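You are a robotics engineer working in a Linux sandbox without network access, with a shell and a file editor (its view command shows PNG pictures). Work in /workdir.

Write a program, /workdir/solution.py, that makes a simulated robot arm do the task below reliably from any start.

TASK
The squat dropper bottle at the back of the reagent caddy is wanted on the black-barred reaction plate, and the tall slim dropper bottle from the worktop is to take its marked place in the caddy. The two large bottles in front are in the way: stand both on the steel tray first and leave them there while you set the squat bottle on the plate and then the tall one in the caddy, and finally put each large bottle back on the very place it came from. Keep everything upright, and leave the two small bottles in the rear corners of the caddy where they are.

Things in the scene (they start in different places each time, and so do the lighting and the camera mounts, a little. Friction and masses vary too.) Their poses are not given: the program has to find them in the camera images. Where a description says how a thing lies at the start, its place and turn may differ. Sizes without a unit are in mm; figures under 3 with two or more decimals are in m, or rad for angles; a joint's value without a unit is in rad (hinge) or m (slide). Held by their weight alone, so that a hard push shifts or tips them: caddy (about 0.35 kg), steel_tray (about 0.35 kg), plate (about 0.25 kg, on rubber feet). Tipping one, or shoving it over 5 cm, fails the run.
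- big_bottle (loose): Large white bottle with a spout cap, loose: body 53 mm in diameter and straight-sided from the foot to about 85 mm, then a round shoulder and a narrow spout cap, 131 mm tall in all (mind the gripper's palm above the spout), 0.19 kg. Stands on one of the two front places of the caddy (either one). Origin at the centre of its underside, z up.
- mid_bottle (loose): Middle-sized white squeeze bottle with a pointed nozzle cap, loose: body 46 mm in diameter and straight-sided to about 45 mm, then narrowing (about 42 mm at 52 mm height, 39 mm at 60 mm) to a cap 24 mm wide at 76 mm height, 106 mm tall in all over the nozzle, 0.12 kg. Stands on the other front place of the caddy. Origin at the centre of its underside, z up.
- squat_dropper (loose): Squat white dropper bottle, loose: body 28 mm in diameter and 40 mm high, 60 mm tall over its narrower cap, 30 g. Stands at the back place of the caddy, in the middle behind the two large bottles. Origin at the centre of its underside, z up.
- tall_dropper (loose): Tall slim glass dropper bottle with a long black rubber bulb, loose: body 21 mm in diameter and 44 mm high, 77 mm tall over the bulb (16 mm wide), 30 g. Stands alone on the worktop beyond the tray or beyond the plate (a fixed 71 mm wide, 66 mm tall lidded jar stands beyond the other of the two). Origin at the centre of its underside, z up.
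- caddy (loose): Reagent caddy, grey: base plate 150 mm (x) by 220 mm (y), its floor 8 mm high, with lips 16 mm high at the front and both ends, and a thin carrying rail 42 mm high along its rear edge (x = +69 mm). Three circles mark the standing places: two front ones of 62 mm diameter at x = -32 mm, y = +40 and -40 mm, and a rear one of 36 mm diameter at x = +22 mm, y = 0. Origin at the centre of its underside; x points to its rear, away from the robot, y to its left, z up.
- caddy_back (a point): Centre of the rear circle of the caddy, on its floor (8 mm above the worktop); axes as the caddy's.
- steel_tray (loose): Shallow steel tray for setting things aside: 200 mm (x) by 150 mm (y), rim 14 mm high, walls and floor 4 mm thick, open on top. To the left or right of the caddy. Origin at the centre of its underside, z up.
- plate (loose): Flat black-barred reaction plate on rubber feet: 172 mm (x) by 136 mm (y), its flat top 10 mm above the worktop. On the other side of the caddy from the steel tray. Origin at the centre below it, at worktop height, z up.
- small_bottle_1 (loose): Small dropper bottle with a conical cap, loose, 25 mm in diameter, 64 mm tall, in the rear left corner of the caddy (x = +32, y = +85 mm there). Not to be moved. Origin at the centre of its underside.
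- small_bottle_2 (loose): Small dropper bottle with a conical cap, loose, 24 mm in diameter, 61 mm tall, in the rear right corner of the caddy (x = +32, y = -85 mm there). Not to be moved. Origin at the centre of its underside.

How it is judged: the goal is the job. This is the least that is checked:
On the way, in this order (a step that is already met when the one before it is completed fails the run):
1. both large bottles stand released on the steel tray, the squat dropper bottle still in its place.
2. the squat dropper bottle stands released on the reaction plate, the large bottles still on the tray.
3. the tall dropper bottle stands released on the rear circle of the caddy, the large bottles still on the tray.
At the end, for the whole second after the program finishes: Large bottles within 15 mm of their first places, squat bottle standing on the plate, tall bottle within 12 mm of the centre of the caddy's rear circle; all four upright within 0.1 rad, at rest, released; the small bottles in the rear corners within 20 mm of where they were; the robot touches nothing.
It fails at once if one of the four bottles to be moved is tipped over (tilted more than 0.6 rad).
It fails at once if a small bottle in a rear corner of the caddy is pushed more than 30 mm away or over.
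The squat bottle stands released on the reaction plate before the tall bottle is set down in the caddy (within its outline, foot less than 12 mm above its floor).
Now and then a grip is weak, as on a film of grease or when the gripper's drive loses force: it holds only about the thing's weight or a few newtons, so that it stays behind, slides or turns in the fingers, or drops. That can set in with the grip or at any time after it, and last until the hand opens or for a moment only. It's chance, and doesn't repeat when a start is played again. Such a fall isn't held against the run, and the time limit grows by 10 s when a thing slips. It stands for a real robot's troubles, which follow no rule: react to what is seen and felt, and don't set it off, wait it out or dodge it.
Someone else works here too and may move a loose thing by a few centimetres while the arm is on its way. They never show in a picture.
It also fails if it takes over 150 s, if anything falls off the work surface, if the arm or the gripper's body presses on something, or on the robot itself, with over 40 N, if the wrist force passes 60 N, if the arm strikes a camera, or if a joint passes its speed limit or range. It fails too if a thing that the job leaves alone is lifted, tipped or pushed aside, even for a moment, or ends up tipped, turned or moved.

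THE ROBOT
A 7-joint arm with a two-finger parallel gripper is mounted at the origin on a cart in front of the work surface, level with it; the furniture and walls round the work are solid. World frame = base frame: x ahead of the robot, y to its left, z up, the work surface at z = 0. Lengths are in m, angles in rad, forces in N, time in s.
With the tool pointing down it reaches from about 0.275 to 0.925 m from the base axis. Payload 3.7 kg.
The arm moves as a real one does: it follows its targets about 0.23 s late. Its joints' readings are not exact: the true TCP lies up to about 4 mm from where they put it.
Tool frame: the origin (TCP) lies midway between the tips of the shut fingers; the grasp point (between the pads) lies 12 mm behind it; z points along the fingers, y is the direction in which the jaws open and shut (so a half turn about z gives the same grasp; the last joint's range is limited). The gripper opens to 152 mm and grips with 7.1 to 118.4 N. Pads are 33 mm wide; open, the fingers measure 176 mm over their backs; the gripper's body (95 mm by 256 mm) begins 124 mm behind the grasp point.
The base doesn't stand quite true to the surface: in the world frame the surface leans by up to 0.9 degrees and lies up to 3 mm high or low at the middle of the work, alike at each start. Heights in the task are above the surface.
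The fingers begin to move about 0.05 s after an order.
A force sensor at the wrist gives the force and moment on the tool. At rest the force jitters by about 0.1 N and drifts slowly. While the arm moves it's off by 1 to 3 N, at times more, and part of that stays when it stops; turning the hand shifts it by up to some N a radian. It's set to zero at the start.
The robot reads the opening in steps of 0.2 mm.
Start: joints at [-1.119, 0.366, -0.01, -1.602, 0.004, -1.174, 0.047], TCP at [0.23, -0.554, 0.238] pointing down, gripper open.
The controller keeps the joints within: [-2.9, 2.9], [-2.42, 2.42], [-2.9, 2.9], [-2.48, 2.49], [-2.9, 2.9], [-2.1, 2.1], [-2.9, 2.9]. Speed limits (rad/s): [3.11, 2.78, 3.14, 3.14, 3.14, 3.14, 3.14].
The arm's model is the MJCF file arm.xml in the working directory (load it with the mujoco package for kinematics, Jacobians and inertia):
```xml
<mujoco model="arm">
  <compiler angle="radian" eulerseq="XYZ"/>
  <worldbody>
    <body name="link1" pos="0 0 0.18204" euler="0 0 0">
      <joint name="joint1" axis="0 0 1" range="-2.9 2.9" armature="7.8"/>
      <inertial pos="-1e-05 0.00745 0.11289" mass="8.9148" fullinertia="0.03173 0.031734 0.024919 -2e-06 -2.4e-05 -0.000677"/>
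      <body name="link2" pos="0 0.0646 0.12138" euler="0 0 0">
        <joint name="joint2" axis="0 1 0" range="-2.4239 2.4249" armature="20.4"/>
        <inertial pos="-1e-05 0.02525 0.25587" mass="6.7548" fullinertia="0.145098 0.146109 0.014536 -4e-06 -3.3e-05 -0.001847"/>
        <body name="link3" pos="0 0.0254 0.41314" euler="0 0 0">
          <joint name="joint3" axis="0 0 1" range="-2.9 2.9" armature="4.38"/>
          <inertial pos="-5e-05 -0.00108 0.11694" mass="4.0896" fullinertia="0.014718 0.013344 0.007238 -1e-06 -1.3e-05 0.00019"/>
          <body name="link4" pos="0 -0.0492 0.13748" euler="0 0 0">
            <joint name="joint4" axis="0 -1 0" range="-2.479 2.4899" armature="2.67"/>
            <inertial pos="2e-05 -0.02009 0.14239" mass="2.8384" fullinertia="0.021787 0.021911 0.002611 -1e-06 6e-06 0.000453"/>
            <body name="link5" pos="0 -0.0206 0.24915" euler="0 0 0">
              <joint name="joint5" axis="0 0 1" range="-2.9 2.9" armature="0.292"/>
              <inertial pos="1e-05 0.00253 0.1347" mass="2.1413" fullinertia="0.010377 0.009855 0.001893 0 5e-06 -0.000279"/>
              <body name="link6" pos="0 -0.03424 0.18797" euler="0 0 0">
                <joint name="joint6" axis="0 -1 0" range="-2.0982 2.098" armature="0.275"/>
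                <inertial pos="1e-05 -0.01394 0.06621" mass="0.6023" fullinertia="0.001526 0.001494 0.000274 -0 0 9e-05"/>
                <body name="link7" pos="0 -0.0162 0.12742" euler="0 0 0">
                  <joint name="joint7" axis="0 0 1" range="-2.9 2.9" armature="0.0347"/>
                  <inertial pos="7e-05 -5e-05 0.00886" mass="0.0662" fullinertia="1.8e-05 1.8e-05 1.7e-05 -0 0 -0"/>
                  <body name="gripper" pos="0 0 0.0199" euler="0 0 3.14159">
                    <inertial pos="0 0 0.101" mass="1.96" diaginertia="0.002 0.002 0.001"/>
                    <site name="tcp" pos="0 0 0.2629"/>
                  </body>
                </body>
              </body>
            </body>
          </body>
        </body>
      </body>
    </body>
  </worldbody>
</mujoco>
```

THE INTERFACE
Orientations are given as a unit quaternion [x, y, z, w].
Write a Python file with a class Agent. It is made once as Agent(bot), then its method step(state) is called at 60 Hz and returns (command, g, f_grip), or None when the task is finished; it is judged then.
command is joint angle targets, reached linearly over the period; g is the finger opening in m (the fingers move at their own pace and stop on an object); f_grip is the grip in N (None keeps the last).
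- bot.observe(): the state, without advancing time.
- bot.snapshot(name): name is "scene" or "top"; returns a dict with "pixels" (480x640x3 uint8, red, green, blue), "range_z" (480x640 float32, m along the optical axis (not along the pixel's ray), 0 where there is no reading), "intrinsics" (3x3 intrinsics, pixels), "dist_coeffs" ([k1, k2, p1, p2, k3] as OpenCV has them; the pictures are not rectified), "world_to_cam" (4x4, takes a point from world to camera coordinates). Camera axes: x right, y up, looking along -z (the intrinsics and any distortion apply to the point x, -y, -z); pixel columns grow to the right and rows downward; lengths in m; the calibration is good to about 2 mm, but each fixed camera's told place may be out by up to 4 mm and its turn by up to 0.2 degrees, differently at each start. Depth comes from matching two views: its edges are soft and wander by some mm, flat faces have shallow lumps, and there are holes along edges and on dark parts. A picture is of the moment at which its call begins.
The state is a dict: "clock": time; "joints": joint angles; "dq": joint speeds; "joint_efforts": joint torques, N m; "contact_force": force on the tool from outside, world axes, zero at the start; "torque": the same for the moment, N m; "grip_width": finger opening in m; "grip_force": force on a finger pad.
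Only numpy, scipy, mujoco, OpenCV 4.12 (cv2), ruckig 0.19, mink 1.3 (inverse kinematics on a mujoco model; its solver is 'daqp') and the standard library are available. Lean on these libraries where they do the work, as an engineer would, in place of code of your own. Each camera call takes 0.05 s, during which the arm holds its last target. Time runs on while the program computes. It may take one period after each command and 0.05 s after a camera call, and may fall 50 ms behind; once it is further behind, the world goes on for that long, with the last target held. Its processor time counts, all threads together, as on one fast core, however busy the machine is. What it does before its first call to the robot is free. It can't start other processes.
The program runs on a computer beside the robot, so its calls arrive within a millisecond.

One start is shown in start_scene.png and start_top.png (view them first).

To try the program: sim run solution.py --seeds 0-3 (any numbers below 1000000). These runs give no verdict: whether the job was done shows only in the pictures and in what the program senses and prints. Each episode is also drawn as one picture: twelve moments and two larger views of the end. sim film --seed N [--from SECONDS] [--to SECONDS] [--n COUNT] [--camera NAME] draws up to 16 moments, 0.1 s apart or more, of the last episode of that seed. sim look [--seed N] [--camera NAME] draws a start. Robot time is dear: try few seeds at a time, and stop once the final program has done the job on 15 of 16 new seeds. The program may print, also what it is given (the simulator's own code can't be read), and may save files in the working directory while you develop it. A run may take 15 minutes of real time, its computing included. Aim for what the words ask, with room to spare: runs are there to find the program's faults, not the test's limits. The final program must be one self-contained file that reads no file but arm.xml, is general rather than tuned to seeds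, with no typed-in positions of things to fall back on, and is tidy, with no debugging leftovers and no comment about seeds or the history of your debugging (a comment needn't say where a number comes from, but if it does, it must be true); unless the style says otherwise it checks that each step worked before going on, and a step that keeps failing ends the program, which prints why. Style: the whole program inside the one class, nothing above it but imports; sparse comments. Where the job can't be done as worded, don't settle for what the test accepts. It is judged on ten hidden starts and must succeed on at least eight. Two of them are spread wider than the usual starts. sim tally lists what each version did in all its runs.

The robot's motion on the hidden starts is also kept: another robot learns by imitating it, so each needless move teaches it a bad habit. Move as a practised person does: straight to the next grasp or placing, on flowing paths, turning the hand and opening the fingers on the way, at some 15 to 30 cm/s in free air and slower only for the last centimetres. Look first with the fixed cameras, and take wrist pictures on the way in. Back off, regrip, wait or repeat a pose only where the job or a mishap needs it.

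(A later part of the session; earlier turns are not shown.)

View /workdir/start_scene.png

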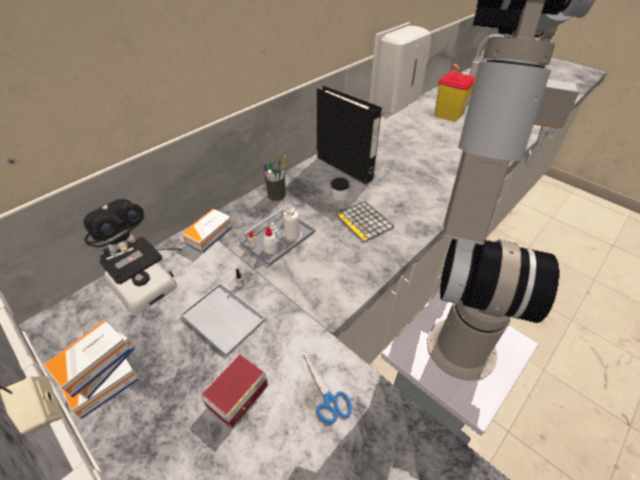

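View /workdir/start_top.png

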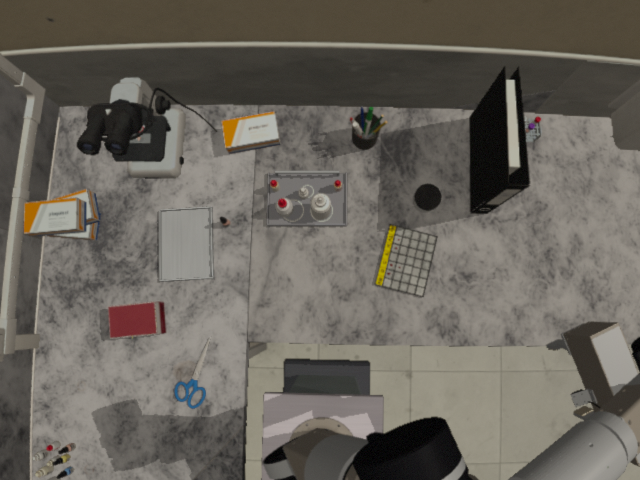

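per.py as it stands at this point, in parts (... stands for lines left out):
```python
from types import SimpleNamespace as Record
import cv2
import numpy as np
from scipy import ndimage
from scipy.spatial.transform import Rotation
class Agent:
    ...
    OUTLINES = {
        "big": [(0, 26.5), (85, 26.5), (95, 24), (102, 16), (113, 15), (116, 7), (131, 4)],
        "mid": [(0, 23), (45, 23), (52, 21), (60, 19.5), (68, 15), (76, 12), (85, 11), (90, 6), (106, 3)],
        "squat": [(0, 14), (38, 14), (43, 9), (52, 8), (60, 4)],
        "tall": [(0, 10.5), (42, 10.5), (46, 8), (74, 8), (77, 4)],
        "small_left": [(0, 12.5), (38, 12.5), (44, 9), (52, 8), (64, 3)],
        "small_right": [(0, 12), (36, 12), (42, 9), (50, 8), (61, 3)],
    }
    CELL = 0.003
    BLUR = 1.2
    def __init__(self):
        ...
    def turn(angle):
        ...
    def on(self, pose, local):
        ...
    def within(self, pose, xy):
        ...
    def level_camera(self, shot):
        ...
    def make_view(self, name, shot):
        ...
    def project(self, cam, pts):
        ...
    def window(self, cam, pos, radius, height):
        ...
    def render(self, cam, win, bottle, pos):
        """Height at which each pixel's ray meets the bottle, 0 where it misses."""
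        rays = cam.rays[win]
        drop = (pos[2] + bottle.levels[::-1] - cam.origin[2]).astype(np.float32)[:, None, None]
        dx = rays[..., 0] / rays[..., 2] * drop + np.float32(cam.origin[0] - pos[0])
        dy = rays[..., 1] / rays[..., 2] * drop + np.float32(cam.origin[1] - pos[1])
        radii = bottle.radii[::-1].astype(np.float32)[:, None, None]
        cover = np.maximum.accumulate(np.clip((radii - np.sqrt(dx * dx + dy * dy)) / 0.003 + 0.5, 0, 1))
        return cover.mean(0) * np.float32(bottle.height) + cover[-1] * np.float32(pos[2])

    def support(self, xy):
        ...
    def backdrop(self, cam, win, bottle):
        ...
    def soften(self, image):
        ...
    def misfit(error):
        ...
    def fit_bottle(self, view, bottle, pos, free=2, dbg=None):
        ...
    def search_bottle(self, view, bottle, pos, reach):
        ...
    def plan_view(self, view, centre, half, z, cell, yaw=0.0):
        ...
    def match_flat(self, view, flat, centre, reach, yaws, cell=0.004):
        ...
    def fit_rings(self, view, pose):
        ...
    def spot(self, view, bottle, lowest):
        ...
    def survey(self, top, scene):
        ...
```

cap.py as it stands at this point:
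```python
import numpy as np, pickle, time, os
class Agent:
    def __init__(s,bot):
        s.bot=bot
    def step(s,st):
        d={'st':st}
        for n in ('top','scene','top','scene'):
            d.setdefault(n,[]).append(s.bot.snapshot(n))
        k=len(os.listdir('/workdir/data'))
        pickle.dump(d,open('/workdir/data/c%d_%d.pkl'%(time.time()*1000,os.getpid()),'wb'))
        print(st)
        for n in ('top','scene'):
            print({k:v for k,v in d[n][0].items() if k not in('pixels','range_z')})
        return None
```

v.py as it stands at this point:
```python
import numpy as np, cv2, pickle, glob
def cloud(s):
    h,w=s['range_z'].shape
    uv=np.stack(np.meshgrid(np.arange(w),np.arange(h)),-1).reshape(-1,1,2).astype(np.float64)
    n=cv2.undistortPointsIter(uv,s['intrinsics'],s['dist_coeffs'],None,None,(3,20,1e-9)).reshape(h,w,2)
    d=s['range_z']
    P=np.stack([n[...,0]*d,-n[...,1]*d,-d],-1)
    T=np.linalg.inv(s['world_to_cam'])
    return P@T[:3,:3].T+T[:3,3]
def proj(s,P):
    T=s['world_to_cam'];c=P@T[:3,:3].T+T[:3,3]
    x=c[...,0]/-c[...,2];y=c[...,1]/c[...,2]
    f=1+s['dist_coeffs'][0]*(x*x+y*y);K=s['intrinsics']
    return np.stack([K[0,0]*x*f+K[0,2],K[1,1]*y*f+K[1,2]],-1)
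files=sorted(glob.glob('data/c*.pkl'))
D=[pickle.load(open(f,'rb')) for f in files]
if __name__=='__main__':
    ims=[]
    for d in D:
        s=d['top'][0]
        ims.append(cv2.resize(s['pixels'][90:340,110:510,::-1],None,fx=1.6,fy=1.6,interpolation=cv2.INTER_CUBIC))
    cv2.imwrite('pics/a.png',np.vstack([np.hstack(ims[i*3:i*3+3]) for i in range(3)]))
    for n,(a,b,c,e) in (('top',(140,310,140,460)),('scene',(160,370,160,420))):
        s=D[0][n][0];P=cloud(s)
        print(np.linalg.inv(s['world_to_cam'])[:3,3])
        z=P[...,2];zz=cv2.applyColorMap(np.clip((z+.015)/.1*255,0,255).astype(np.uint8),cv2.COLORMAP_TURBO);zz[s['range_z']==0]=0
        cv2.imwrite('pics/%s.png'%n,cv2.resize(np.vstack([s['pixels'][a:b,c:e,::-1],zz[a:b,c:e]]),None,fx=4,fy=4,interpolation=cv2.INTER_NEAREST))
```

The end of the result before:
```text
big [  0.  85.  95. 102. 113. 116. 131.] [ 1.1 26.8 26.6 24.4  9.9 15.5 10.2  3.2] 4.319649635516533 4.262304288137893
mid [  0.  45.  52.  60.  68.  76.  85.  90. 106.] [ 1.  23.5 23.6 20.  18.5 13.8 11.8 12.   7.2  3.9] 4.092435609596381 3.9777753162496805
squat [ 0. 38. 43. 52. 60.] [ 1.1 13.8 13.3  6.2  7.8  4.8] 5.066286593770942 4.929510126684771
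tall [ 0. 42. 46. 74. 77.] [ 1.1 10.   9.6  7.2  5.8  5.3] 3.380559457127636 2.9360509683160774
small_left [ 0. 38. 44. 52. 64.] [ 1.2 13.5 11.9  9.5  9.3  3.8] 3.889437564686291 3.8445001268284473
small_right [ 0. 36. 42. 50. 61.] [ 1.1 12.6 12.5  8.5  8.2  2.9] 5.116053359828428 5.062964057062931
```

```bash
cd /workdir; cat > solution.py <<'E'
from types import SimpleNamespace as Record

import cv2
import mink
import mujoco
import numpy as np
import ruckig
from scipy.spatial.transform import Rotation


class Agent:
    """Swaps the dropper bottles of the reagent caddy.

    All work is in the bench frame: the top camera's world, levelled so that the worktop is z = 0.
    A hand pose is (x, y, z, yaw), yaw being the direction in which the jaws open.
    """

    DT = 1 / 60
    LAG = 0.23
    GRIP = 20.0
    CADDY_BACK = (0.022, 0.0)
    # Per bottle, in mm: fingertip height above its foot, and its outline as (height, radius).
    SHAPES = {
        "big": (62, [(0, 26.5), (85, 26.5), (95, 24), (102, 14), (113, 15), (116, 9), (131, 4)]),
        "mid": (27, [(0, 23), (45, 23), (52, 21), (60, 19.5), (68, 14), (76, 12), (85, 12), (90, 7), (106, 4)]),
        "squat": (20, [(0, 14), (39, 14), (43, 7), (52, 8), (60, 5)]),
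        "tall": (24, [(0, 10.5), (42, 10), (46, 7), (77, 5.5)]),
        "left": (0, [(0, 12.5), (38, 12.5), (44, 9), (52, 9), (64, 4)]),
        "right": (0, [(0, 12), (36, 12), (42, 9), (50, 8), (61, 3)]),
    }

    class Failure(Exception):
        pass

    def __init__(self, bot):
        cv2.setNumThreads(1)
        self.bot = bot
        model = mujoco.MjModel.from_xml_path("arm.xml")
        self.commanded, self.measured = mink.Configuration(model), mink.Configuration(model)
        self.reach_task = mink.FrameTask("tcp", "site", 1.0, 1.0)
        self.elbow_task = mink.PostureTask(model, cost=[0, 0, 0.02, 0, 0, 0, 0])
        self.elbow_task.set_target(np.zeros(7))
        self.limits = [mink.ConfigurationLimit(model),
                       mink.VelocityLimit(model, {f"joint{i}": 2.0 for i in range(1, 8)})]
        self.bottles = {}
        for name, (grip, outline) in self.SHAPES.items():
            z, r = np.array(outline).T / 1000
            count = int(z[-1] / 0.003)
            levels = (np.arange(count) + 0.5) * z[-1] / count
            self.bottles[name] = Record(name=name, grip=grip / 1000, height=z[-1], radius=r[0], straight=z[1],
                                        levels=levels, radii=np.interp(levels, z, r),
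                                        pos=None, seen=True, misses=0, tries=0)
        self.caddy, self.tray, self.plate = self.flats = [
            Record(name=name, half=np.array(half), floor=floor, rim=rim, pose=None)
            for name, half, floor, rim in (("caddy", (0.075, 0.110), 0.008, 0.016),
                                           ("tray", (0.100, 0.075), 0.004, 0.014),
                                           ("plate", (0.086, 0.068), 0.010, 0.010))]
        self.cameras = {}
        self.held = None
        self.hang = 0.0
        self.swapped = False
        self.changes = 0
        self.looks = 0
        self.next_look = 0.0
        self.script = self.work()

    def step(self, state):
        self.state = state
        try:
            return next(self.script, None)
        except self.Failure as failure:
            print(f"Stopped at {state['clock']:.1f} s: {failure}")
            return None

    def report(self, text):
        print(f"{self.state['clock']:5.1f} s  {text}")

    # ---- Geometry ----

    @staticmethod
    def turn(angle):
        c, s = np.cos(angle), np.sin(angle)
        return np.array([[c, -s], [s, c]])

    def on(self, pose, local):
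        return pose[:2] + np.asarray(local) @ self.turn(pose[2]).T

    def within(self, pose, xy):
        return (xy - pose[:2]) @ self.turn(pose[2])

    def covers(self, flat, xy, inset=0.0):
        return (abs(self.within(flat.pose, xy)) < flat.half - inset).all(-1)

    def support(self, xy):
        floor = np.zeros(xy.shape[:-1], np.float32)
        for flat in self.flats:
            if flat.pose is not None:
                floor[self.covers(flat, xy)] = flat.floor
        return floor

    def standing(self, xy):
        return np.r_[xy, self.support(xy)]

    def hand_frame(self, joints):
        self.measured.update(joints)
        tcp = self.measured.get_transform_frame_to_world("tcp", "site").as_matrix()
        return self.tilt @ tcp[:3, 3] + self.offset, self.tilt @ tcp[:3, :3]

    def hand(self):
        return self.hand_frame(self.state["joints"])[0]

    # ---- Cameras ----

    def level_camera(self, shot):
        rows, cols = shot["range_z"].shape
        K, dist = shot["intrinsics"], np.asarray(shot["dist_coeffs"])
        u, v = cv2.initInverseRectificationMap(K, dist, None, np.eye(3), (cols, rows), cv2.CV_32FC1)
        rays = np.dstack([u, -v, -np.ones_like(u)])
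        pose = np.linalg.inv(shot["world_to_cam"])
        pts = (rays[::3, ::3] * shot["range_z"][::3, ::3, None]).reshape(-1, 3) @ pose[:3, :3].T + pose[:3, 3]
        pts = pts[self.in_reach(pts) & (abs(pts[:, 2]) < 0.02)]
        centre = pts[:, :2].mean(0)
        A = np.c_[pts[:, :2] - centre, np.ones(len(pts))]
        keep = np.ones(len(pts), bool)
        for band in (0.006, 0.004, 0.003, 0.003, 0.003):
            plane = np.linalg.lstsq(A[keep], pts[keep, 2], rcond=None)[0]
            keep = abs(A @ plane - pts[:, 2]) < band
        tilt = Rotation.from_rotvec([-plane[1], plane[0], 0]).as_matrix()
        shift = np.r_[centre, 0] - tilt @ np.r_[centre, plane[2]]
        axes = tilt @ pose[:3, :3]
        return Record(K=K, dist=dist, axes=axes, origin=tilt @ pose[:3, 3] + shift,
                      rays=cv2.transform(rays, axes), tilt=tilt, shift=shift)

    @staticmethod
    def in_reach(pts):
        return (pts[..., 0] > 0.25) & (np.hypot(pts[..., 0], pts[..., 1]) < 0.925)

    def take_view(self, name):
        state = self.bot.observe()
        shot = self.bot.snapshot(name)
        if name not in self.cameras:
            self.cameras[name] = self.level_camera(shot)
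        cam, depth = self.cameras[name], shot["range_z"]
        return Record(name=name, cam=cam, state=state, pixels=shot["pixels"], depth=depth, valid=depth > 0,
                      height=np.float32(cam.origin[2]) + depth * cam.rays[..., 2])

    @staticmethod
    def project(cam, pts):
        p = (pts - cam.origin) @ cam.axes
        x, y = -p[..., 0] / p[..., 2], p[..., 1] / p[..., 2]
        r2 = x * x + y * y
        f = 1 + r2 * (cam.dist[0] + r2 * (cam.dist[1] + r2 * cam.dist[4]))
        return np.stack([cam.K[0, 0] * x * f + cam.K[0, 2], cam.K[1, 1] * y * f + cam.K[1, 2]], -1)

    @staticmethod
    def at_height(cam, rays, z):
        return cam.origin[:2] + rays[..., :2] / rays[..., 2:] * (z - cam.origin[2])

    @staticmethod
    def points(view, win):
        return view.cam.rays[win] * view.depth[win][..., None] + view.cam.origin.astype(np.float32)

    def window(self, cam, pos, radius, height):
        box = [(x, y, z) for x in (-radius, radius) for y in (-radius, radius) for z in (0, height)]
        uv = self.project(cam, pos + np.array(box))
        size = np.array(cam.rays.shape[1::-1])
        lo = np.clip(uv.min(0).astype(int) - 2, 0, size - 8)
        hi = np.clip(uv.max(0).astype(int) + 4, lo + 8, size)
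        return np.s_[lo[1]:hi[1], lo[0]:hi[0]]

    def mask_robot(self, view):
        tcp, axes = self.hand_frame(view.state["joints"])
        robot = view.valid & (view.height > 0.15)
        win = self.window(view.cam, tcp - (0, 0, self.hang), 0.11, 0.14 + self.hang)
        x, y, z = np.moveaxis((self.points(view, win) - tcp) @ axes, -1, 0)
        gap = view.state["grip_width"] / 2
        robot[win] |= (abs(x) < 0.024) & (abs(y) > gap - 0.004) & (abs(y) < gap + 0.026) & (z < 0.003)
        if self.held:
            robot[win] |= (np.hypot(x, y) < self.held.radius + 0.008) & (z < self.hang + 0.003)
        view.valid = view.valid & (cv2.dilate(robot.view(np.uint8), np.ones((5, 5))) == 0)

    def calibrate(self, view):
        """Refines the offset between arm and cameras from the flat faces of the gripper's body."""
        tcp, axes = self.hand_frame(view.state["joints"])
        win = self.window(view.cam, tcp + (0, 0, 0.15), 0.14, 0.12)
        local = (self.points(view, win)[view.depth[win] > 0] - tcp) @ axes - (0, 0, -0.203)
        half = np.array([0.029, 0.128, 0.060])
        facing = (view.cam.origin - tcp - (0, 0, 0.2)) @ axes
        facing /= np.linalg.norm(facing)
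        x, y, z = abs(local.T)
        flank = (y > 0.045) & (y < 0.11)
        for axis, face in enumerate((flank & (z < 0.035), (x < 0.017) & (z < 0.035), flank & (x < 0.017))):
            error = local[face, axis] - np.sign(facing[axis]) * half[axis]
            error = error[abs(error) < 0.014]
            if abs(facing[axis]) > 0.35 and len(error) > 60 and error.std() < 0.003:
                normal = axes[:, axis]
                gain = self.spread @ normal / (normal @ self.spread @ normal + 0.002 ** 2)
                self.offset_goal += gain * (np.median(error) - normal @ (self.offset_goal - self.offset))
                self.spread += np.eye(3) * 0.0002 ** 2 - np.outer(gain, normal @ self.spread)

    # ---- Bottles in the depth pictures ----

    def render(self, cam, win, bottle, pos):
        """Height at which each pixel's ray meets the bottle, 0 where it misses."""
        rays = cam.rays[win]
        drop = (pos[2] + bottle.levels[::-1] - cam.origin[2]).astype(np.float32)[:, None, None]
        dx = rays[..., 0] / rays[..., 2] * drop + np.float32(cam.origin[0] - pos[0])
        dy = rays[..., 1] / rays[..., 2] * drop + np.float32(cam.origin[1] - pos[1])
        radii = bottle.radii[::-1].astype(np.float32)[:, None, None]
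        cover = np.maximum.accumulate(np.clip((radii - np.sqrt(dx * dx + dy * dy)) / 0.003 + 0.5, 0, 1))
        return cover.mean(0) * np.float32(bottle.height) + cover[-1] * np.float32(pos[2])

    def backdrop(self, cam, win, bottle):
        """The heights that would be seen without this bottle."""
        back = self.support(self.at_height(cam, cam.rays[win], 0.006))
        if self.caddy.pose is not None:
            rail = abs(self.within(self.caddy.pose, self.at_height(cam, cam.rays[win], 0.04)) - (0.069, 0))
            back[(rail < (0.004, 0.095)).all(-1)] = 0.04
        for other in self.bottles.values():
            if other is not bottle and other.pos is not None:
                own = self.window(cam, other.pos, other.radius, other.height)
                both = tuple(slice(max(a.start, b.start), min(a.stop, b.stop)) for a, b in zip(win, own))
                if all(s.stop > s.start for s in both):
                    part = back[tuple(slice(s.start - w.start, s.stop - w.start) for s, w in zip(both, win))]
                    np.maximum(part, self.render(cam, both, other, other.pos), out=part)
        return back

    @staticmethod
    def soften(image):
        return cv2.GaussianBlur(image, (0, 0), 1.1)

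    @staticmethod
    def misfit(error):
        return np.minimum(abs(error), 0.025)

    def fit_bottle(self, view, bottle, start):
        cam, pos = view.cam, np.array(start, float)
        win = self.window(cam, pos, bottle.radius + 0.008, bottle.height + 0.005)
        seen, valid = view.height[win], view.valid[win]
        if valid.mean() < 0.2:
            return Record(pos=pos, visible=0.0, match=0.0, error=1.0)
        back = self.backdrop(cam, win, bottle)
        for _ in range(5):
            shapes = [self.render(cam, win, bottle, pos + d) for d in ((0, 0, 0), (0.001, 0, 0), (0, 0.001, 0))]
            model, *nudged = [self.soften(np.maximum(back, shape)) for shape in shapes]
            J = np.stack([(image - model)[valid] / 0.001 for image in nudged], 1)
            error = (seen - model)[valid]
            weighted = J.T / (1 + (error / 0.008) ** 2)
            step = np.linalg.solve(weighted @ J + np.eye(2), weighted @ error)
            pos[:2] += np.clip(1.3 * step, -0.005, 0.005)
            if abs(step).max() < 0.0005:
                break
        back = self.soften(back)
        body = model - back > 0.002
        evidence = self.misfit(model - back)[valid].sum()
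        whole = self.misfit(self.soften(np.maximum(shapes[0] - np.float32(pos[2]), 0))).sum()
        gain = (self.misfit(seen - back) - self.misfit(seen - model))[valid & body].sum()
        around = valid & (cv2.dilate(body.view(np.uint8), np.ones((5, 5))) > 0)
        return Record(pos=pos, visible=evidence / (whole + 1e-6), match=gain / (evidence + 1e-6),
                      error=self.misfit(seen - model)[around].mean() if around.any() else 1.0)

    def search_bottle(self, view, bottle, pos, reach):
        cam = view.cam
        win = self.window(cam, pos, bottle.radius + reach, bottle.height)
        own = self.window(cam, pos, bottle.radius, bottle.height)
        shape = self.soften(np.maximum(self.render(cam, own, bottle, pos), np.float32(pos[2])))
        seen, valid = view.height[win], view.valid[win]
        back = self.soften(self.backdrop(cam, win, bottle))
        rows, cols = 2 * np.array(np.nonzero(shape[::2, ::2] > pos[2] + 0.01))
        dv, du = np.mgrid[:seen.shape[0] - shape.shape[0] + 1:2, :seen.shape[1] - shape.shape[1] + 1:2]
        index = (dv * seen.shape[1] + du).reshape(-1, 1) + rows * seen.shape[1] + cols
        s, b = seen.ravel()[index], back.ravel()[index]
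        gain = self.misfit(s - b) - self.misfit(s - np.maximum(b, shape[rows, cols]))
        best = (gain * valid.ravel()[index]).sum(1).argmax()
        middle = pos + (0, 0, bottle.height / 2)
        u, v = self.project(cam, middle) + 0.5
        ray = cam.rays[int(np.clip(v + dv.flat[best] + win[0].start - own[0].start, 0, cam.rays.shape[0] - 1)),
                       int(np.clip(u + du.flat[best] + win[1].start - own[1].start, 0, cam.rays.shape[1] - 1))]
        return self.fit_bottle(view, bottle, self.standing(self.at_height(cam, ray, middle[2])))

    def spot_bottle(self, view, bottle):
        """Tries the bottle's shape on every peak of about its height."""
        height = self.soften(np.where(view.valid, view.height, 0))
        peak = height == cv2.dilate(height, np.ones((15, 15)))
        peak &= (height > bottle.height - 0.06) & (height < bottle.height + 0.02)
        spots = self.at_height(view.cam, view.cam.rays[peak], height[peak, None])
        spots = spots[self.in_reach(spots)]
        if self.caddy.pose is not None:
            spots = spots[~self.covers(self.caddy, spots)]
        fits = [self.fit_bottle(view, bottle, np.r_[xy, 0.004]) for xy in spots]
        return min(fits, key=lambda fit: fit.error - 0.01 * fit.match, default=None)

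    @staticmethod
    def convincing(fit):
        return fit is not None and fit.visible > 0.45 and fit.match > 0.35 and fit.error < 0.012

    def track_bottle(self, view, bottle):
        fit = self.fit_bottle(view, bottle, bottle.pos)
        if fit.visible < 0.45:
            return
        if not self.convincing(fit):
            found = self.search_bottle(view, bottle, bottle.pos, 0.06)
            if not self.convincing(found):
                bottle.misses += fit.match < 0.1 and fit.visible > 0.6
                return
            fit = found
        shift = np.linalg.norm(fit.pos[:2] - bottle.pos[:2])
        if shift > 0.008:
            self.report(f"the {bottle.name} bottle has moved by {1000 * shift:.0f} mm")
            bottle.pos = self.standing(fit.pos[:2])
            self.changes += 1
        else:
            bottle.pos = bottle.pos + (fit.pos - bottle.pos) * (0.4 if view.name == "top" else 0.25) * fit.visible
        bottle.seen, bottle.misses = True, 0

    # ---- Caddy, tray and plate ----

    def plan_view(self, view, pose, half, z, cell):
        """A level grid, its pixels, and which of its cells show something low."""
        nx, ny = (np.asarray(half) / cell).astype(int)
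        xy = self.on(pose, np.moveaxis(np.mgrid[-nx:nx + 1, -ny:ny + 1], 0, -1) * cell)
        uv = self.project(view.cam, np.dstack([xy, np.full(xy.shape[:2], z)])).astype(np.float32)
        if not hasattr(view, "low"):
            high = (view.depth > 0) & (abs(view.height) > 0.022)
            view.low = (view.valid & (cv2.dilate(high.view(np.uint8), np.ones((5, 5))) == 0)).view(np.uint8)
        return xy, uv, cv2.remap(view.low, uv, None, cv2.INTER_NEAREST).astype(np.float32)

    def match_flat(self, view, flat, centre, reach, yaws, cell):
        size = np.hypot(*flat.half) + 0.015
        xy, uv, clear = self.plan_view(view, np.r_[centre, 0], np.full(2, size + reach), flat.floor, cell)
        seen = cv2.remap(view.height, uv, None, cv2.INTER_NEAREST)
        for other in self.flats:
            if other is not flat and other.pose is not None:
                clear[self.covers(other, xy, -0.004)] = 0
        n = int(size / cell)
        grid = np.moveaxis(np.mgrid[-n:n + 1, -n:n + 1], 0, -1) * cell
        matches = []
        for yaw in yaws:
            edge = np.maximum(*(abs(grid @ self.turn(yaw)) - flat.half).T).T.astype(np.float32)
            shape = flat.floor * np.clip(0.5 - edge / 0.008, 0, 1)
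            shape += 0.4 * (flat.rim - flat.floor) * np.exp(-((edge + 0.002) / 0.005) ** 2)
            band = np.where(edge > -0.022, edge < 0.018, np.float32(0.2))
            w, t, tt, s, st = [cv2.matchTemplate(image, band * shape ** power, cv2.TM_CCORR) for image, power in
                               ((clear, 0), (clear, 1), (clear, 2), (clear * seen, 0), (clear * seen, 1))]
            contrast = tt - t * t / (w + 1)
            gain = 2 * (st - s * t / (w + 1)) - contrast
            i, j = np.unravel_index(gain.argmax(), gain.shape)
            matches.append(Record(pose=np.r_[xy[i + n, j + n], yaw], gain=gain[i, j], visible=w[i, j] / band.sum(),
                                  match=gain[i, j] / (contrast[i, j] + 1e-9),
                                  unmoved=gain[len(gain) // 2, len(gain) // 2]))
        best = max(matches, key=lambda match: match.gain)
        best.unmoved = max(match.unmoved for match in matches)
        return best

    def refine_flat(self, view, flat, pose):
        pose = self.match_flat(view, flat, pose[:2], 0.01, pose[2] + np.arange(-3, 4) * 0.03, 0.003).pose
        return self.fit_circles(view, pose) if flat is self.caddy else pose

    def fit_circles(self, view, pose):
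        """Corrects the caddy's pose from the three circles painted on its floor."""
        _, uv, clear = self.plan_view(view, pose, (0.08, 0.09), self.caddy.floor, 0.001)
        grey = np.log(cv2.remap(view.pixels, uv, None, cv2.INTER_CUBIC)[..., 1] + np.float32(10))
        disc = cv2.getStructuringElement(cv2.MORPH_ELLIPSE, (11, 11))
        lines = cv2.morphologyEx(cv2.GaussianBlur(grey, (0, 0), 1), cv2.MORPH_TOPHAT, disc).clip(0, 0.25) * clear
        ring = np.array([self.turn(a)[0] for a in np.arange(40) * np.pi / 20])
        circles = np.vstack([31 * ring + (-32, 40), 31 * ring + (-32, -40), 18 * ring + (22, 0)])
        shifts, yaws = np.mgrid[-8:9, -8:9].reshape(2, -1).T, np.arange(-4, 5) * 0.015
        at = np.rint([circles @ self.turn(yaw).T + np.array(lines.shape) // 2 for yaw in yaws]).astype(int)
        at = at[:, None] + shifts[:, None]
        score = lines[at[..., 0], at[..., 1]].mean(-1)
        i, j = np.unravel_index(score.argmax(), score.shape)
        if score[i, j] <= 2.2 * np.median(score):
            return pose
        return np.r_[self.on(pose, shifts[j] / 1000), pose[2] + yaws[i]]

    def track_flat(self, view, flat):
        if self.plan_view(view, flat.pose, flat.half + 0.02, flat.floor, 0.01)[2].mean() < 0.45:
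            return
        match = self.match_flat(view, flat, flat.pose[:2], 0.06, flat.pose[2] + np.array([-0.1, 0, 0.1]), 0.005)
        shift = np.linalg.norm(match.pose[:2] - flat.pose[:2])
        if shift > 0.009 and match.match > 0.4 and match.visible > 0.45 and match.unmoved < 0.75 * match.gain:
            self.report(f"the {flat.name} has moved by {1000 * shift:.0f} mm")
            pose = self.refine_flat(view, flat, match.pose)
            for bottle in self.bottles.values():
                if bottle.pos is not None and self.covers(flat, bottle.pos[:2]):
                    bottle.pos = np.r_[self.on(pose, self.within(flat.pose, bottle.pos[:2])), flat.floor]
            flat.pose = pose
            self.changes += 1

    # ---- The scene as a whole ----

    def require(self, fit, bottle):
        if fit is None or fit.match < 0.2:
            raise self.Failure(f"the {bottle.name} bottle is not to be seen")
        bottle.pos = self.standing(fit.pos[:2])

    def survey(self):
        top, scene = self.take_view("top"), self.take_view("scene")
        big, tall = self.bottles["big"], self.bottles["tall"]
        yaws = np.arange(-0.7, 0.71, 0.1)
        self.require(self.spot_bottle(top, big), big)
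        match = self.match_flat(top, self.caddy, big.pos[:2], 0.09, yaws, 0.004)
        self.caddy.pose = self.refine_flat(top, self.caddy, match.pose)
        side = np.sign(self.within(self.caddy.pose, big.pos[:2])[1])
        places = {"big": (-0.032, 0.04 * side), "mid": (-0.032, -0.04 * side), "squat": self.CADDY_BACK,
                  "left": (0.032, 0.085), "right": (0.032, -0.085)}
        for name, place in places.items():
            bottle = self.bottles[name]
            self.require(self.search_bottle(top, bottle, self.standing(self.on(self.caddy.pose, place)), 0.02), bottle)
            bottle.home = self.within(self.caddy.pose, bottle.pos[:2])
        self.require(self.spot_bottle(top, tall), tall)

        layouts = [[self.match_flat(top, flat, self.caddy.pose[:2] + (-0.06, 0.34 * s), 0.21, yaws, 0.006)
                    for flat, s in ((self.tray, side), (self.plate, -side))] for side in (1, -1)]
        matches = [match, *max(layouts, key=lambda pair: pair[0].gain + pair[1].gain)]
        for flat, match in zip(self.flats, matches):
            if match.match < 0.2:
                raise self.Failure(f"the {flat.name} is not to be seen")
            if flat.pose is None:
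                flat.pose = self.refine_flat(top, flat, match.pose)

        told = scene.cam.origin.copy()
        for _ in range(2):
            fits = [(bottle, self.fit_bottle(scene, bottle, bottle.pos)) for bottle in self.bottles.values()]
            shifts = [bottle.pos - fit.pos for bottle, fit in fits if self.convincing(fit)]
            if shifts:
                scene.cam.origin += np.mean(shifts, 0)
        self.tilt = Rotation.from_matrix([top.cam.tilt, scene.cam.tilt]).mean().as_matrix()
        self.offset = (top.cam.shift + scene.cam.shift + scene.cam.origin - told) / 2
        self.offset_goal, self.spread = self.offset.copy(), np.eye(3) * 0.004 ** 2
        self.map_fixtures((top, scene))

    def map_fixtures(self, views):
        """Highest point, per centimetre square, of everything that is not the robot or part of the job."""
        pts = []
        for view in views:
            steady = cv2.morphologyEx(view.depth, cv2.MORPH_GRADIENT, np.ones((2, 2))) < 0.03
            pts.append(self.points(view, np.s_[:, :])[view.valid & steady & (view.height > 0.025) & (view.height < 0.5)])
        pts = np.vstack(pts)
        pts = pts[(pts[:, 0] > 0.15) & (np.hypot(pts[:, 0], pts[:, 1]) < 1.1)]
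        pts = pts[~self.covers(self.caddy, pts[:, :2], -0.02)]
        pts = pts[np.linalg.norm(pts[:, :2] - self.bottles["tall"].pos[:2], axis=1) > 0.035]
        tcp = self.hand()
        pts = pts[(np.linalg.norm(pts[:, :2] - tcp[:2], axis=1) > 0.2) | (pts[:, 2] < tcp[2] - 0.05)]
        pts = pts[np.argsort(-pts[:, 2])]
        cells = np.rint(pts[:, :2] * 100).astype(int) @ (1000, 1)
        _, highest, count = np.unique(cells, return_index=True, return_counts=True)
        self.fixtures = pts[highest[count > 2]].astype(float)

    def look(self, name):
        view = self.take_view(name)
        self.mask_robot(view)
        if name == "scene":
            self.calibrate(view)
        for flat in self.flats:
            self.track_flat(view, flat)
        for bottle in self.bottles.values():
            if bottle.pos is not None:
                self.track_bottle(view, bottle)
        return view

    # ---- Paths ----

    def obstacles(self, ignore=None):
        """Discs (x, y, top, radius) that cover everything the hand could meet."""
        discs = [np.c_[self.fixtures, np.full(len(self.fixtures), 0.008)]]
        line = np.linspace(-1, 1, 21)
        square = np.vstack([np.c_[line, np.full(21, s)][:, ::flip] for s in (-1, 1) for flip in (1, -1)])
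        for flat in self.flats:
            discs.append(np.c_[self.on(flat.pose, square * (flat.half - 0.002)), np.tile((flat.rim, 0.002), (84, 1))])
        discs.append(np.c_[self.on(self.caddy.pose, np.c_[np.full(21, 0.069), 0.1 * line]), np.tile((0.042, 0.003), (21, 1))])
        for bottle in self.bottles.values():
            if bottle.pos is not None and bottle is not ignore:
                for foot, top in ((0, bottle.straight + 0.015), (bottle.straight + 0.015, bottle.height)):
                    discs.append([[*bottle.pos[:2], bottle.pos[2] + top, bottle.radii[bottle.levels > foot].max()]])
        return np.vstack(discs)

    def gaps(self, xy, yaw, opening, discs):
        """Level distances from each disc to the fingers, the gripper's body and the hand's axis."""
        dx, dy = discs[:, 0] - xy[:, :1], discs[:, 1] - xy[:, 1:]
        c, s = np.cos(yaw)[:, None], np.sin(yaw)[:, None]
        along, across = abs(c * dx + s * dy), abs(c * dy - s * dx)
        box = lambda a, b: np.hypot(np.maximum(along - a, 0), np.maximum(across - b, 0)) - discs[:, 3]
        return box(opening / 2 + 0.014, 0.0165), box(0.128, 0.065), np.hypot(dx, dy) - discs[:, 3]

    def safe_heights(self, xy, yaw, opening):
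        discs = self.obstacles()
        discs = discs[((discs[:, :2] > xy.min(0) - 0.18) & (discs[:, :2] < xy.max(0) + 0.18)).all(1)]
        fingers, body, axis = self.gaps(xy, yaw, opening, discs)
        top = discs[:, 2]
        need = np.maximum(np.where(fingers < 0.012, top + 0.015, 0), np.where(body < 0.02, top - 0.115, 0))
        if self.held:
            need = np.maximum(need, np.where(axis < self.held.radius + 0.012, top + self.hang + 0.025, 0))
        return need.max(1, initial=self.hang + 0.035)

    def hand_pose(self, bottle, foot):
        """The hand pose and opening with most room to grip or release the bottle at this place."""
        z = foot[2] + (self.hang if self.held else bottle.grip)
        discs = self.obstacles(ignore=bottle)
        discs = discs[np.linalg.norm(discs[:, :2] - foot[:2], axis=1) < 0.2]
        yaws = np.arctan2(foot[1], foot[0]) + np.arange(-1.1, 2.1, 0.05)
        options = []
        for gap in (0.014, 0.010, 0.007):
            opening = 2 * (bottle.radius + gap)
            fingers, body, _ = self.gaps(foot[None, :2], yaws, opening, discs)
            fingers -= 0.08 * np.maximum(discs[:, 2] - z - 0.02, 0)
            room = np.minimum(fingers[:, discs[:, 2] > z - 0.006].min(1, initial=gap + 0.003),
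                              body[:, discs[:, 2] > z + 0.12].min(1, initial=1) - 0.008)
            score = room - 0.003 * abs(yaws - self.aim[0, 3])
            best = score.argmax()
            options.append((score[best], room[best], yaws[best], opening))
        _, room, yaw, opening = max(options)
        if room < 0:
            raise self.Failure(f"there is no room for the fingers round the {bottle.name} bottle")
        return np.r_[foot[:2], z, yaw], opening

    def leg(self, start, goal, speed, accel, end_speed=0.0, duration=None):
        """Jerk-limited samples [tick, (position, velocity, acceleration), axis]; a goal of None brakes."""
        n = start.shape[1]
        order, path = ruckig.InputParameter(n), ruckig.Trajectory(n)
        order.current_position, order.current_velocity, order.current_acceleration = start.tolist()
        if goal is None:
            order.control_interface = ruckig.ControlInterface.Velocity
        else:
            order.target_position = list(goal)
        order.target_velocity = [end_speed] * n
        order.max_velocity, order.max_acceleration = list(speed), list(accel)
        order.max_jerk = [7 * a for a in accel]
        order.synchronization = ruckig.Synchronization.Phase
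        order.minimum_duration = duration
        ruckig.Ruckig(n).calculate(order, path)
        return np.array([path.at_time(t) for t in np.arange(0, path.duration + self.DT, self.DT)])

    def across(self, start, goal):
        way = np.ones(2) if goal is None else abs(goal[:2] - start[0, :2]) + 1e-6
        share = np.maximum(way / np.linalg.norm(way), 0.35)
        return self.leg(start, goal, [*0.29 * share, 1.3], [*0.8 * share, 3.5])

    def upright(self, start, z, speed=0.25, accel=0.9, **options):
        return self.leg(start, None if z is None else [z], [speed], [accel], **options)

    @staticmethod
    def padded(samples, count):
        return samples[np.minimum(np.arange(count), len(samples) - 1)]

    def follow(self, level, vertical):
        count = max(len(level), len(vertical))
        self.path = np.dstack([self.padded(level, count), self.padded(vertical, count)])[..., [0, 1, 3, 2]]
        self.path_start = self.aim_time

    def lower(self, start, z):
        if not self.held or start[0, 0] < z + 0.03:
            return self.upright(start, z, 0.05 if self.held else 0.2, 0.6)
        fast = self.upright(start, z + 0.018, 0.2, 0.7, end_speed=-0.05)
        return np.vstack([fast[:-1], self.upright(fast[-1], z, 0.05, 0.3)])

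    def plan(self, goal, opening):
        """Up, across and down, overlapped as far as the things on the way allow."""
        here, height = self.aim[:, [0, 1, 3]], self.aim[:, 2:3]
        level = self.across(here, goal[[0, 1, 3]])
        away = np.linalg.norm(level[:, 0, :2] - goal[:2], axis=1) + 0.03 * abs(level[:, 0, 2] - goal[3])
        if away.max() < 0.005:
            return self.follow(level, self.lower(height, goal[2]))
        for braking in (False, True):
            stop = self.across(here, None) if braking else here[None]
            level = self.across(stop[-1], goal[[0, 1, 3]])
            xy, yaw = level[:, 0, :2], level[:, 0, 2]
            need = np.repeat(self.safe_heights(xy[::2], yaw[::2], opening), 2)[:len(level)]
            cruise = max(need.max() + 0.012, goal[2])
            for end in (0, -1):
                need[np.linalg.norm(xy - xy[end], axis=1) + 0.03 * abs(yaw - yaw[end]) < 0.002] = -1
            sinking = height[0, 0] > cruise + 0.02
            up = self.upright(height, cruise, duration=0.7 * len(level) * self.DT if sinking else None)
            z = self.padded(up[:, 0, 0], len(up) + len(stop) + len(level))
            wait = next(k for k in range(len(up) + 1) if (z[len(stop) - 1 + k:][:len(need)] >= need).all())
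            if wait == 0 or abs(here[1]).max() < 1e-6:
                break
        level = np.vstack([self.padded(stop, len(stop) + wait)[:-1], level])
        need = np.r_[np.full(len(level) - len(need), -1), need]
        down = self.lower(up[-1], goal[2])
        z = self.padded(down[:, 0, 0], len(need))
        start = next(k for k in range(len(up) - 1, len(up) + len(need)) if (z[:len(need[k:])] >= need[k:]).all())
        self.follow(level, np.vstack([self.padded(up, start), down]))

    def move_vertically(self, z, speed=0.25, accel=0.9):
        self.follow(self.across(self.aim[:, [0, 1, 3]], None), self.upright(self.aim[:, 2:3], z, speed, accel))

    def freeze(self):
        """Drops the rest of the path and holds the hand where it really is."""
        self.aim = np.vstack([np.r_[self.hand(), self.aim[0, 3]], np.zeros((2, 4))])
        self.path, self.path_start = self.aim[None], self.aim_time

    def time_left(self):
        return self.path_start + (len(self.path) - 1) * self.DT - self.state["clock"]

    # ---- Control ----

    def tick(self, camera=None):
        """Sends one command; before a picture it leads the path by half the time the picture takes."""
        self.aim_time = self.state["clock"] + self.DT + (0.025 if camera else 0)
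        index = np.clip((self.aim_time - self.path_start) / self.DT, 0, len(self.path) - 1)
        before, after = self.path[int(index)], self.path[int(np.ceil(index))]
        self.aim = before + (after - before) * (index % 1)
        if np.linalg.norm(self.aim[1, :2]) > 0.02:
            self.offset = self.offset + np.clip(self.offset_goal - self.offset, -0.0002, 0.0002)
        # Undoes the rounding of corners by the servos.
        pose = self.aim[0] - 0.006 * self.aim[2]
        attitude = Rotation.from_euler("xz", (np.pi, pose[3] - np.pi / 2)).as_matrix()
        self.reach_task.set_target(mink.SE3.from_rotation_and_translation(
            mink.SO3.from_matrix(self.tilt.T @ attitude), self.tilt.T @ (pose[:3] - self.offset)))
        for _ in range(2):
            velocity = mink.solve_ik(self.commanded, [self.reach_task, self.elbow_task], self.DT, "daqp",
                                     damping=1e-6, limits=self.limits)
            self.commanded.integrate_inplace(velocity, self.DT)
        yield self.commanded.q.copy(), self.opening, self.GRIP
        self.forces = self.forces[-23:] + [self.state["contact_force"]]
        if self.state["clock"] > 146:
            raise self.Failure("out of time")
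        if camera:
            self.look(camera)
            self.state = self.bot.observe()
            self.looks += 1
            self.next_look = self.state["clock"] + 0.18

    def due_camera(self):
        if self.state["clock"] < self.next_look:
            return None
        return "top" if self.looks % 2 and self.time_left() > 1.0 else "scene"

    def push(self):
        """The force on the hand that has built up within the last moments."""
        return self.forces[-1] - np.median(self.forces[:12], 0)

    def settled(self):
        return self.time_left() < -self.LAG and (
            np.linalg.norm(self.hand() - self.aim[0, :3]) < 0.0015 or self.time_left() < -0.6)

    # ---- The job ----

    def destination(self, bottle, flat):
        if flat is self.caddy:
            local = self.CADDY_BACK if bottle.name == "tall" else bottle.home
        else:
            local = bottle.slot if flat is self.tray else (0, 0)
        return np.r_[self.on(flat.pose, local), flat.floor]

    def in_place(self, bottle, flat):
        if bottle.pos is None:
            return False
        if flat is self.caddy:
            return np.linalg.norm(bottle.pos - self.destination(bottle, flat)) < (0.008 if bottle.name == "tall" else 0.010)
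        return self.covers(flat, bottle.pos[:2], bottle.radius + 0.003)

    def next_move(self):
        near, far = self.large
        swap = [(self.bottles["squat"], self.plate), (self.bottles["tall"], self.caddy)]
        moves = swap + [(far, self.caddy), (near, self.caddy)] if self.swapped else [(near, self.tray), (far, self.tray)] + swap
        move = next((move for move in moves if not self.in_place(*move)), None)
        return move or (None if self.swapped else (far, self.caddy))

    def approach(self, bottle, flat):
        """Brings the open fingers round the bottle, following it if it is moved meanwhile."""
        changes, goal = None, None
        while goal is None or not self.settled():
            if any(b.misses > 1 for b in self.bottles.values()) or self.next_move()[0] is not bottle:
                return False
            if changes != self.changes:
                changes = self.changes
                goal, opening = self.hand_pose(bottle, bottle.pos)
                self.plan(goal, max(opening, min(self.opening, 0.09)))
            elif np.linalg.norm(bottle.pos[:2] - goal[:2]) > 0.001 and self.time_left() > 0.4:
                self.bend(bottle.pos[:2] - goal[:2])
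                goal[:2] = bottle.pos[:2]
            if np.linalg.norm(self.hand()[:2] - self.released) > 0.03 or np.linalg.norm(goal[:2] - self.released) < 0.06:
                self.opening = opening
            yield from self.tick(self.due_camera() if self.time_left() > 0.05 else None)
            if np.linalg.norm(self.push()) > 8:
                self.report(f"the hand met something on its way to the {bottle.name} bottle")
                self.freeze()
                bottle.tries += 1
                bottle.seen = False
                yield from self.stand_back()
                return False
        return True

    def bend(self, shift):
        """Eases the rest of the path sideways."""
        ticks = np.arange(len(self.path)) - (self.aim_time - self.path_start) / self.DT
        u = np.clip(ticks / min(ticks[-1], 20), 0, 1)
        self.path[:, 0, :2] += np.outer(u * u * (3 - 2 * u), shift)

    def grip(self, bottle):
        start = self.state["clock"]
        while self.state["grip_force"] < 0.8 * self.GRIP and self.state["clock"] < start + 1.2:
            self.opening = max(self.opening - 0.08 * self.DT, 0)
            yield from self.tick()
        self.width = self.state["grip_width"]
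        if abs(self.width - 2 * bottle.radius) > 0.004:
            self.report(f"the fingers closed to {1000 * self.width:.0f} mm, not on the {bottle.name} bottle's body")
            yield from self.release(bottle, bottle.pos, self.width + 0.03)
            return False
        self.opening = 0.0
        tcp, axes = self.hand_frame(self.state["joints"])
        self.off_centre = np.clip((bottle.pos - tcp) @ axes[:, 0], -0.01, 0.01)
        self.held, self.hang, self.source, bottle.pos = bottle, tcp[2] - bottle.pos[2], bottle.pos, None
        return True

    def carry(self, bottle, flat):
        changes = None
        while True:
            if changes != self.changes:
                changes = self.changes
                foot = self.destination(bottle, flat)
                goal, opening = self.hand_pose(bottle, foot)
                goal[:2] -= self.off_centre * self.turn(goal[3] - np.pi / 2)[:, 0]
                self.plan(goal - (0, 0, 0.001, 0), self.width)
            tcp = self.hand()
            above = np.linalg.norm(tcp[:2] - goal[:2]) < 0.005
            yield from self.tick(self.due_camera() if self.time_left() > 0.7 and tcp[2] > self.source[2] + self.hang + 0.03 else None)
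            if abs(self.state["grip_width"] - self.width) > 0.0015:
                yield from self.slipped(bottle)
                return
            if above and self.push()[2] > 2.5 + 2 * (tcp[2] > goal[2] + 0.005) or above and tcp[2] < goal[2] - 0.005:
                break
            if self.time_left() < 0 and self.aim[0, 2] > goal[2] - 0.002:
                self.move_vertically(goal[2] - 0.008, 0.015)
            if self.time_left() < -1:
                break
        self.report(f"the {bottle.name} bottle is down on the {flat.name}; dz {1000 * (tcp[2] - goal[2]):.1f} {self.push().round(1)}")
        self.freeze()
        yield from self.release(bottle, foot, opening)

    def release(self, bottle, foot, opening):
        start = self.state["clock"]
        self.opening = opening
        while self.state["grip_width"] < opening - 0.006 and self.state["clock"] < start + 0.8:
            yield from self.tick()
        self.held, self.hang, self.released = None, 0.0, self.hand()[:2]
        bottle.pos, bottle.seen = foot, False

    def slipped(self, bottle):
        self.report(f"the {bottle.name} bottle slips")
        tcp = self.hand()
        self.move_vertically(None)
        if tcp[2] - self.source[2] < bottle.straight + 0.018 and np.linalg.norm(tcp[:2] - self.source[:2]) < 0.015:
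            yield from self.release(bottle, self.source, 2 * bottle.radius + 0.024)
            return
        for _ in range(40):
            yield from self.tick()
        yield from self.release(bottle, self.standing(tcp[:2]), 2 * bottle.radius + 0.024)
        yield from self.stand_back()

    def stand_back(self):
        """Moves the arm towards its base, out of the cameras' way, and looks."""
        here = self.aim[0]
        bearing = np.arctan2(here[1], here[0]) - 0.3
        self.plan(np.r_[0.32 * self.turn(bearing)[:, 0], 0.2, bearing], self.opening)
        while self.time_left() > -self.LAG:
            yield from self.tick()
        for camera in ("top", "scene", "top"):
            yield from self.tick(camera)

    def withdraw(self):
        self.move_vertically(0.19)
        while self.time_left() > -self.LAG:
            yield from self.tick(self.due_camera() if self.time_left() < 0.3 else None)

    def work(self):
        self.survey()
        self.state = self.bot.observe()
        self.commanded.update(self.state["joints"])
        tcp, axes = self.hand_frame(self.state["joints"])
        self.aim = np.vstack([np.r_[tcp, np.arctan2(-axes[1, 1], -axes[0, 1])], np.zeros((2, 4))])
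        self.aim_time, self.forces = self.state["clock"], [self.state["contact_force"]]
        self.opening, self.released = self.state["grip_width"], tcp[:2]
        self.large = sorted((self.bottles["big"], self.bottles["mid"]),
                            key=lambda bottle: np.linalg.norm(bottle.pos[:2] - self.tray.pose[:2]))
        self.large[0].slot, self.large[1].slot = (-0.047, 0), (0.047, 0)
        while True:
            lost = [b.name for b in self.bottles.values() if b.misses > 1]
            if lost:
                yield from self.stand_back()
                lost = [b.name for b in self.bottles.values() if b.misses > 1]
                if lost:
                    raise self.Failure(f"lost {lost}")
            move = self.next_move()
            if move is None:
                yield from self.withdraw()
                if not all(b.seen for b in self.bottles.values()):
                    yield from self.stand_back()
                if self.next_move() is None:
                    self.report("done")
                    return
                continue
            bottle, flat = move
            if bottle.tries > 6:
                raise self.Failure(f"the {bottle.name} bottle could not be put on the {flat.name}")
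            if (yield from self.approach(bottle, flat)):
                if not all(b.seen for b in self.bottles.values()):
                    self.report("unseen " + str([b.name for b in self.bottles.values() if not b.seen]))
                bottle.tries += 1
                self.swapped |= flat is self.caddy and bottle in self.large
                if (yield from self.grip(bottle)):
                    yield from self.carry(bottle, flat)
E
cat > mkdev.py <<'E'
src=open('solution.py').read().replace('class Agent:','class Base:')
open('dev.py','w').write(src+'''

import pickle, time, os
class Agent(Base):
    def __init__(s,bot):
        super().__init__(bot); s.L=[]; s.V=[]; s.F=[]
    def take_view(s,name):
        v=super().take_view(name); s.V.append(dict(name=name,state=v.state,pixels=v.pixels,depth=v.depth)); return v
    def look(s,name):
        t=time.process_time(); v=super().look(name)
        s.V[-1].update(cpu=time.process_time()-t,pos={n:None if b.pos is None else b.pos.copy() for n,b in s.bottles.items()},flats=[f.pose.copy() for f in s.flats],offset=s.offset.copy(),goal=s.offset_goal.copy(),held=s.held and s.held.name,hang=s.hang)
        return v
    def fit_bottle(s,v,b,p):
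        f=super().fit_bottle(v,b,p); s.F.append((v.state['clock'],v.name,b.name,np.array(p),f)); return f
    def report(s,t):
        if not hasattr(s,'R'): s.R=[]
        s.R.append((s.state['clock'],t)); super().report(t)
    def step(s,st):
        t=time.process_time()
        try: r=super().step(st)
        except Exception:
            import traceback; print(traceback.format_exc()); r=None
        if r is not None: s.L.append(dict(st=st,cpu=time.process_time()-t,aim=s.aim.copy(),at=s.aim_time,g=r[1],q=r[0],tcp=s.hand_frame(st['joints'])[0],held=s.held and s.held.name))
        else:
            tag='%d'%(s.V[0]['depth'][100:300].sum()*10%100000)
            print('log',tag,'offset',(s.offset*1e3).round(1))
            pickle.dump(dict(L=s.L,V=s.V,F=s.F,R=getattr(s,'R',[]),cams=s.cameras,tilt=s.tilt,fix=s.fixtures,home={n:getattr(b,'home',None) for n,b in s.bottles.items()}),open('/workdir/data/run%s.pkl'%tag,'wb'))
        return r
''')
E
cat > fake.py <<'E'
import sys,pickle,glob,time,numpy as np,solution
np.set_printoptions(suppress=True,precision=3,linewidth=200)
for f in sorted(glob.glob('data/c*.pkl')):
    d=pickle.load(open(f,'rb'))
    class Bot:
        st=dict(d['st'])
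        def observe(s): return dict(s.st)
        def snapshot(s,n): s.st['clock']+=.05; return d[n][np.random.randint(2)]
    b=Bot();a=solution.Agent(b);T=[]
    for i in range(200):
        t=time.process_time();r=a.step(b.observe());T.append(time.process_time()-t)
        if r is None:break
        b.st['clock']+=1/60;b.st['joints']=r[0];b.st['grip_width']=r[1]
    print(np.sort(T)[[-1,-2,-3,100]],len(a.fixtures),a.aim[0],a.offset)
E
python fake.py
```

```text
[0.495 0.053 0.051 0.   ] 1825 [0.646 0.005 0.035 1.258] [ 0.002  0.006 -0.008]
[0.461 0.047 0.046 0.   ] 1787 [ 0.545 -0.078  0.07   0.359] [-0.003  0.001 -0.004]
[0.462 0.045 0.045 0.   ] 1708 [0.523 0.008 0.07  0.166] [-0.004  0.007 -0.007]
  0.1 s  the plate has moved by 10 mm
  0.9 s  the plate has moved by 10 mm
  1.1 s  the plate has moved by 11 mm
  1.4 s  the plate has moved by 10 mm
  1.6 s  the plate has moved by 10 mm
[0.444 0.071 0.067 0.   ] 1821 [ 0.518 -0.001  0.035 -0.302] [-0.002  0.001 -0.007]
[0.46  0.046 0.046 0.   ] 1798 [ 0.558  0.007  0.035 -0.289] [ 0.     0.003 -0.008]
[0.445 0.044 0.042 0.   ] 1798 [ 0.483  0.115  0.07  -0.116] [-0.002  0.    -0.005]
[0.445 0.042 0.042 0.   ] 1836 [ 0.664 -0.039  0.035  0.395] [-0.002  0.001 -0.006]
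[0.468 0.048 0.047 0.   ] 1759 [ 0.502 -0.004  0.035 -0.257] [ 0.001  0.004 -0.006]
[0.447 0.048 0.047 0.   ] 1841 [0.562 0.023 0.07  0.091] [-0.004  0.003 -0.005]
[0.452 0.048 0.048 0.   ] 1773 [ 0.58 -0.03  0.07  0.3 ] [ 0.001  0.004 -0.006]
```

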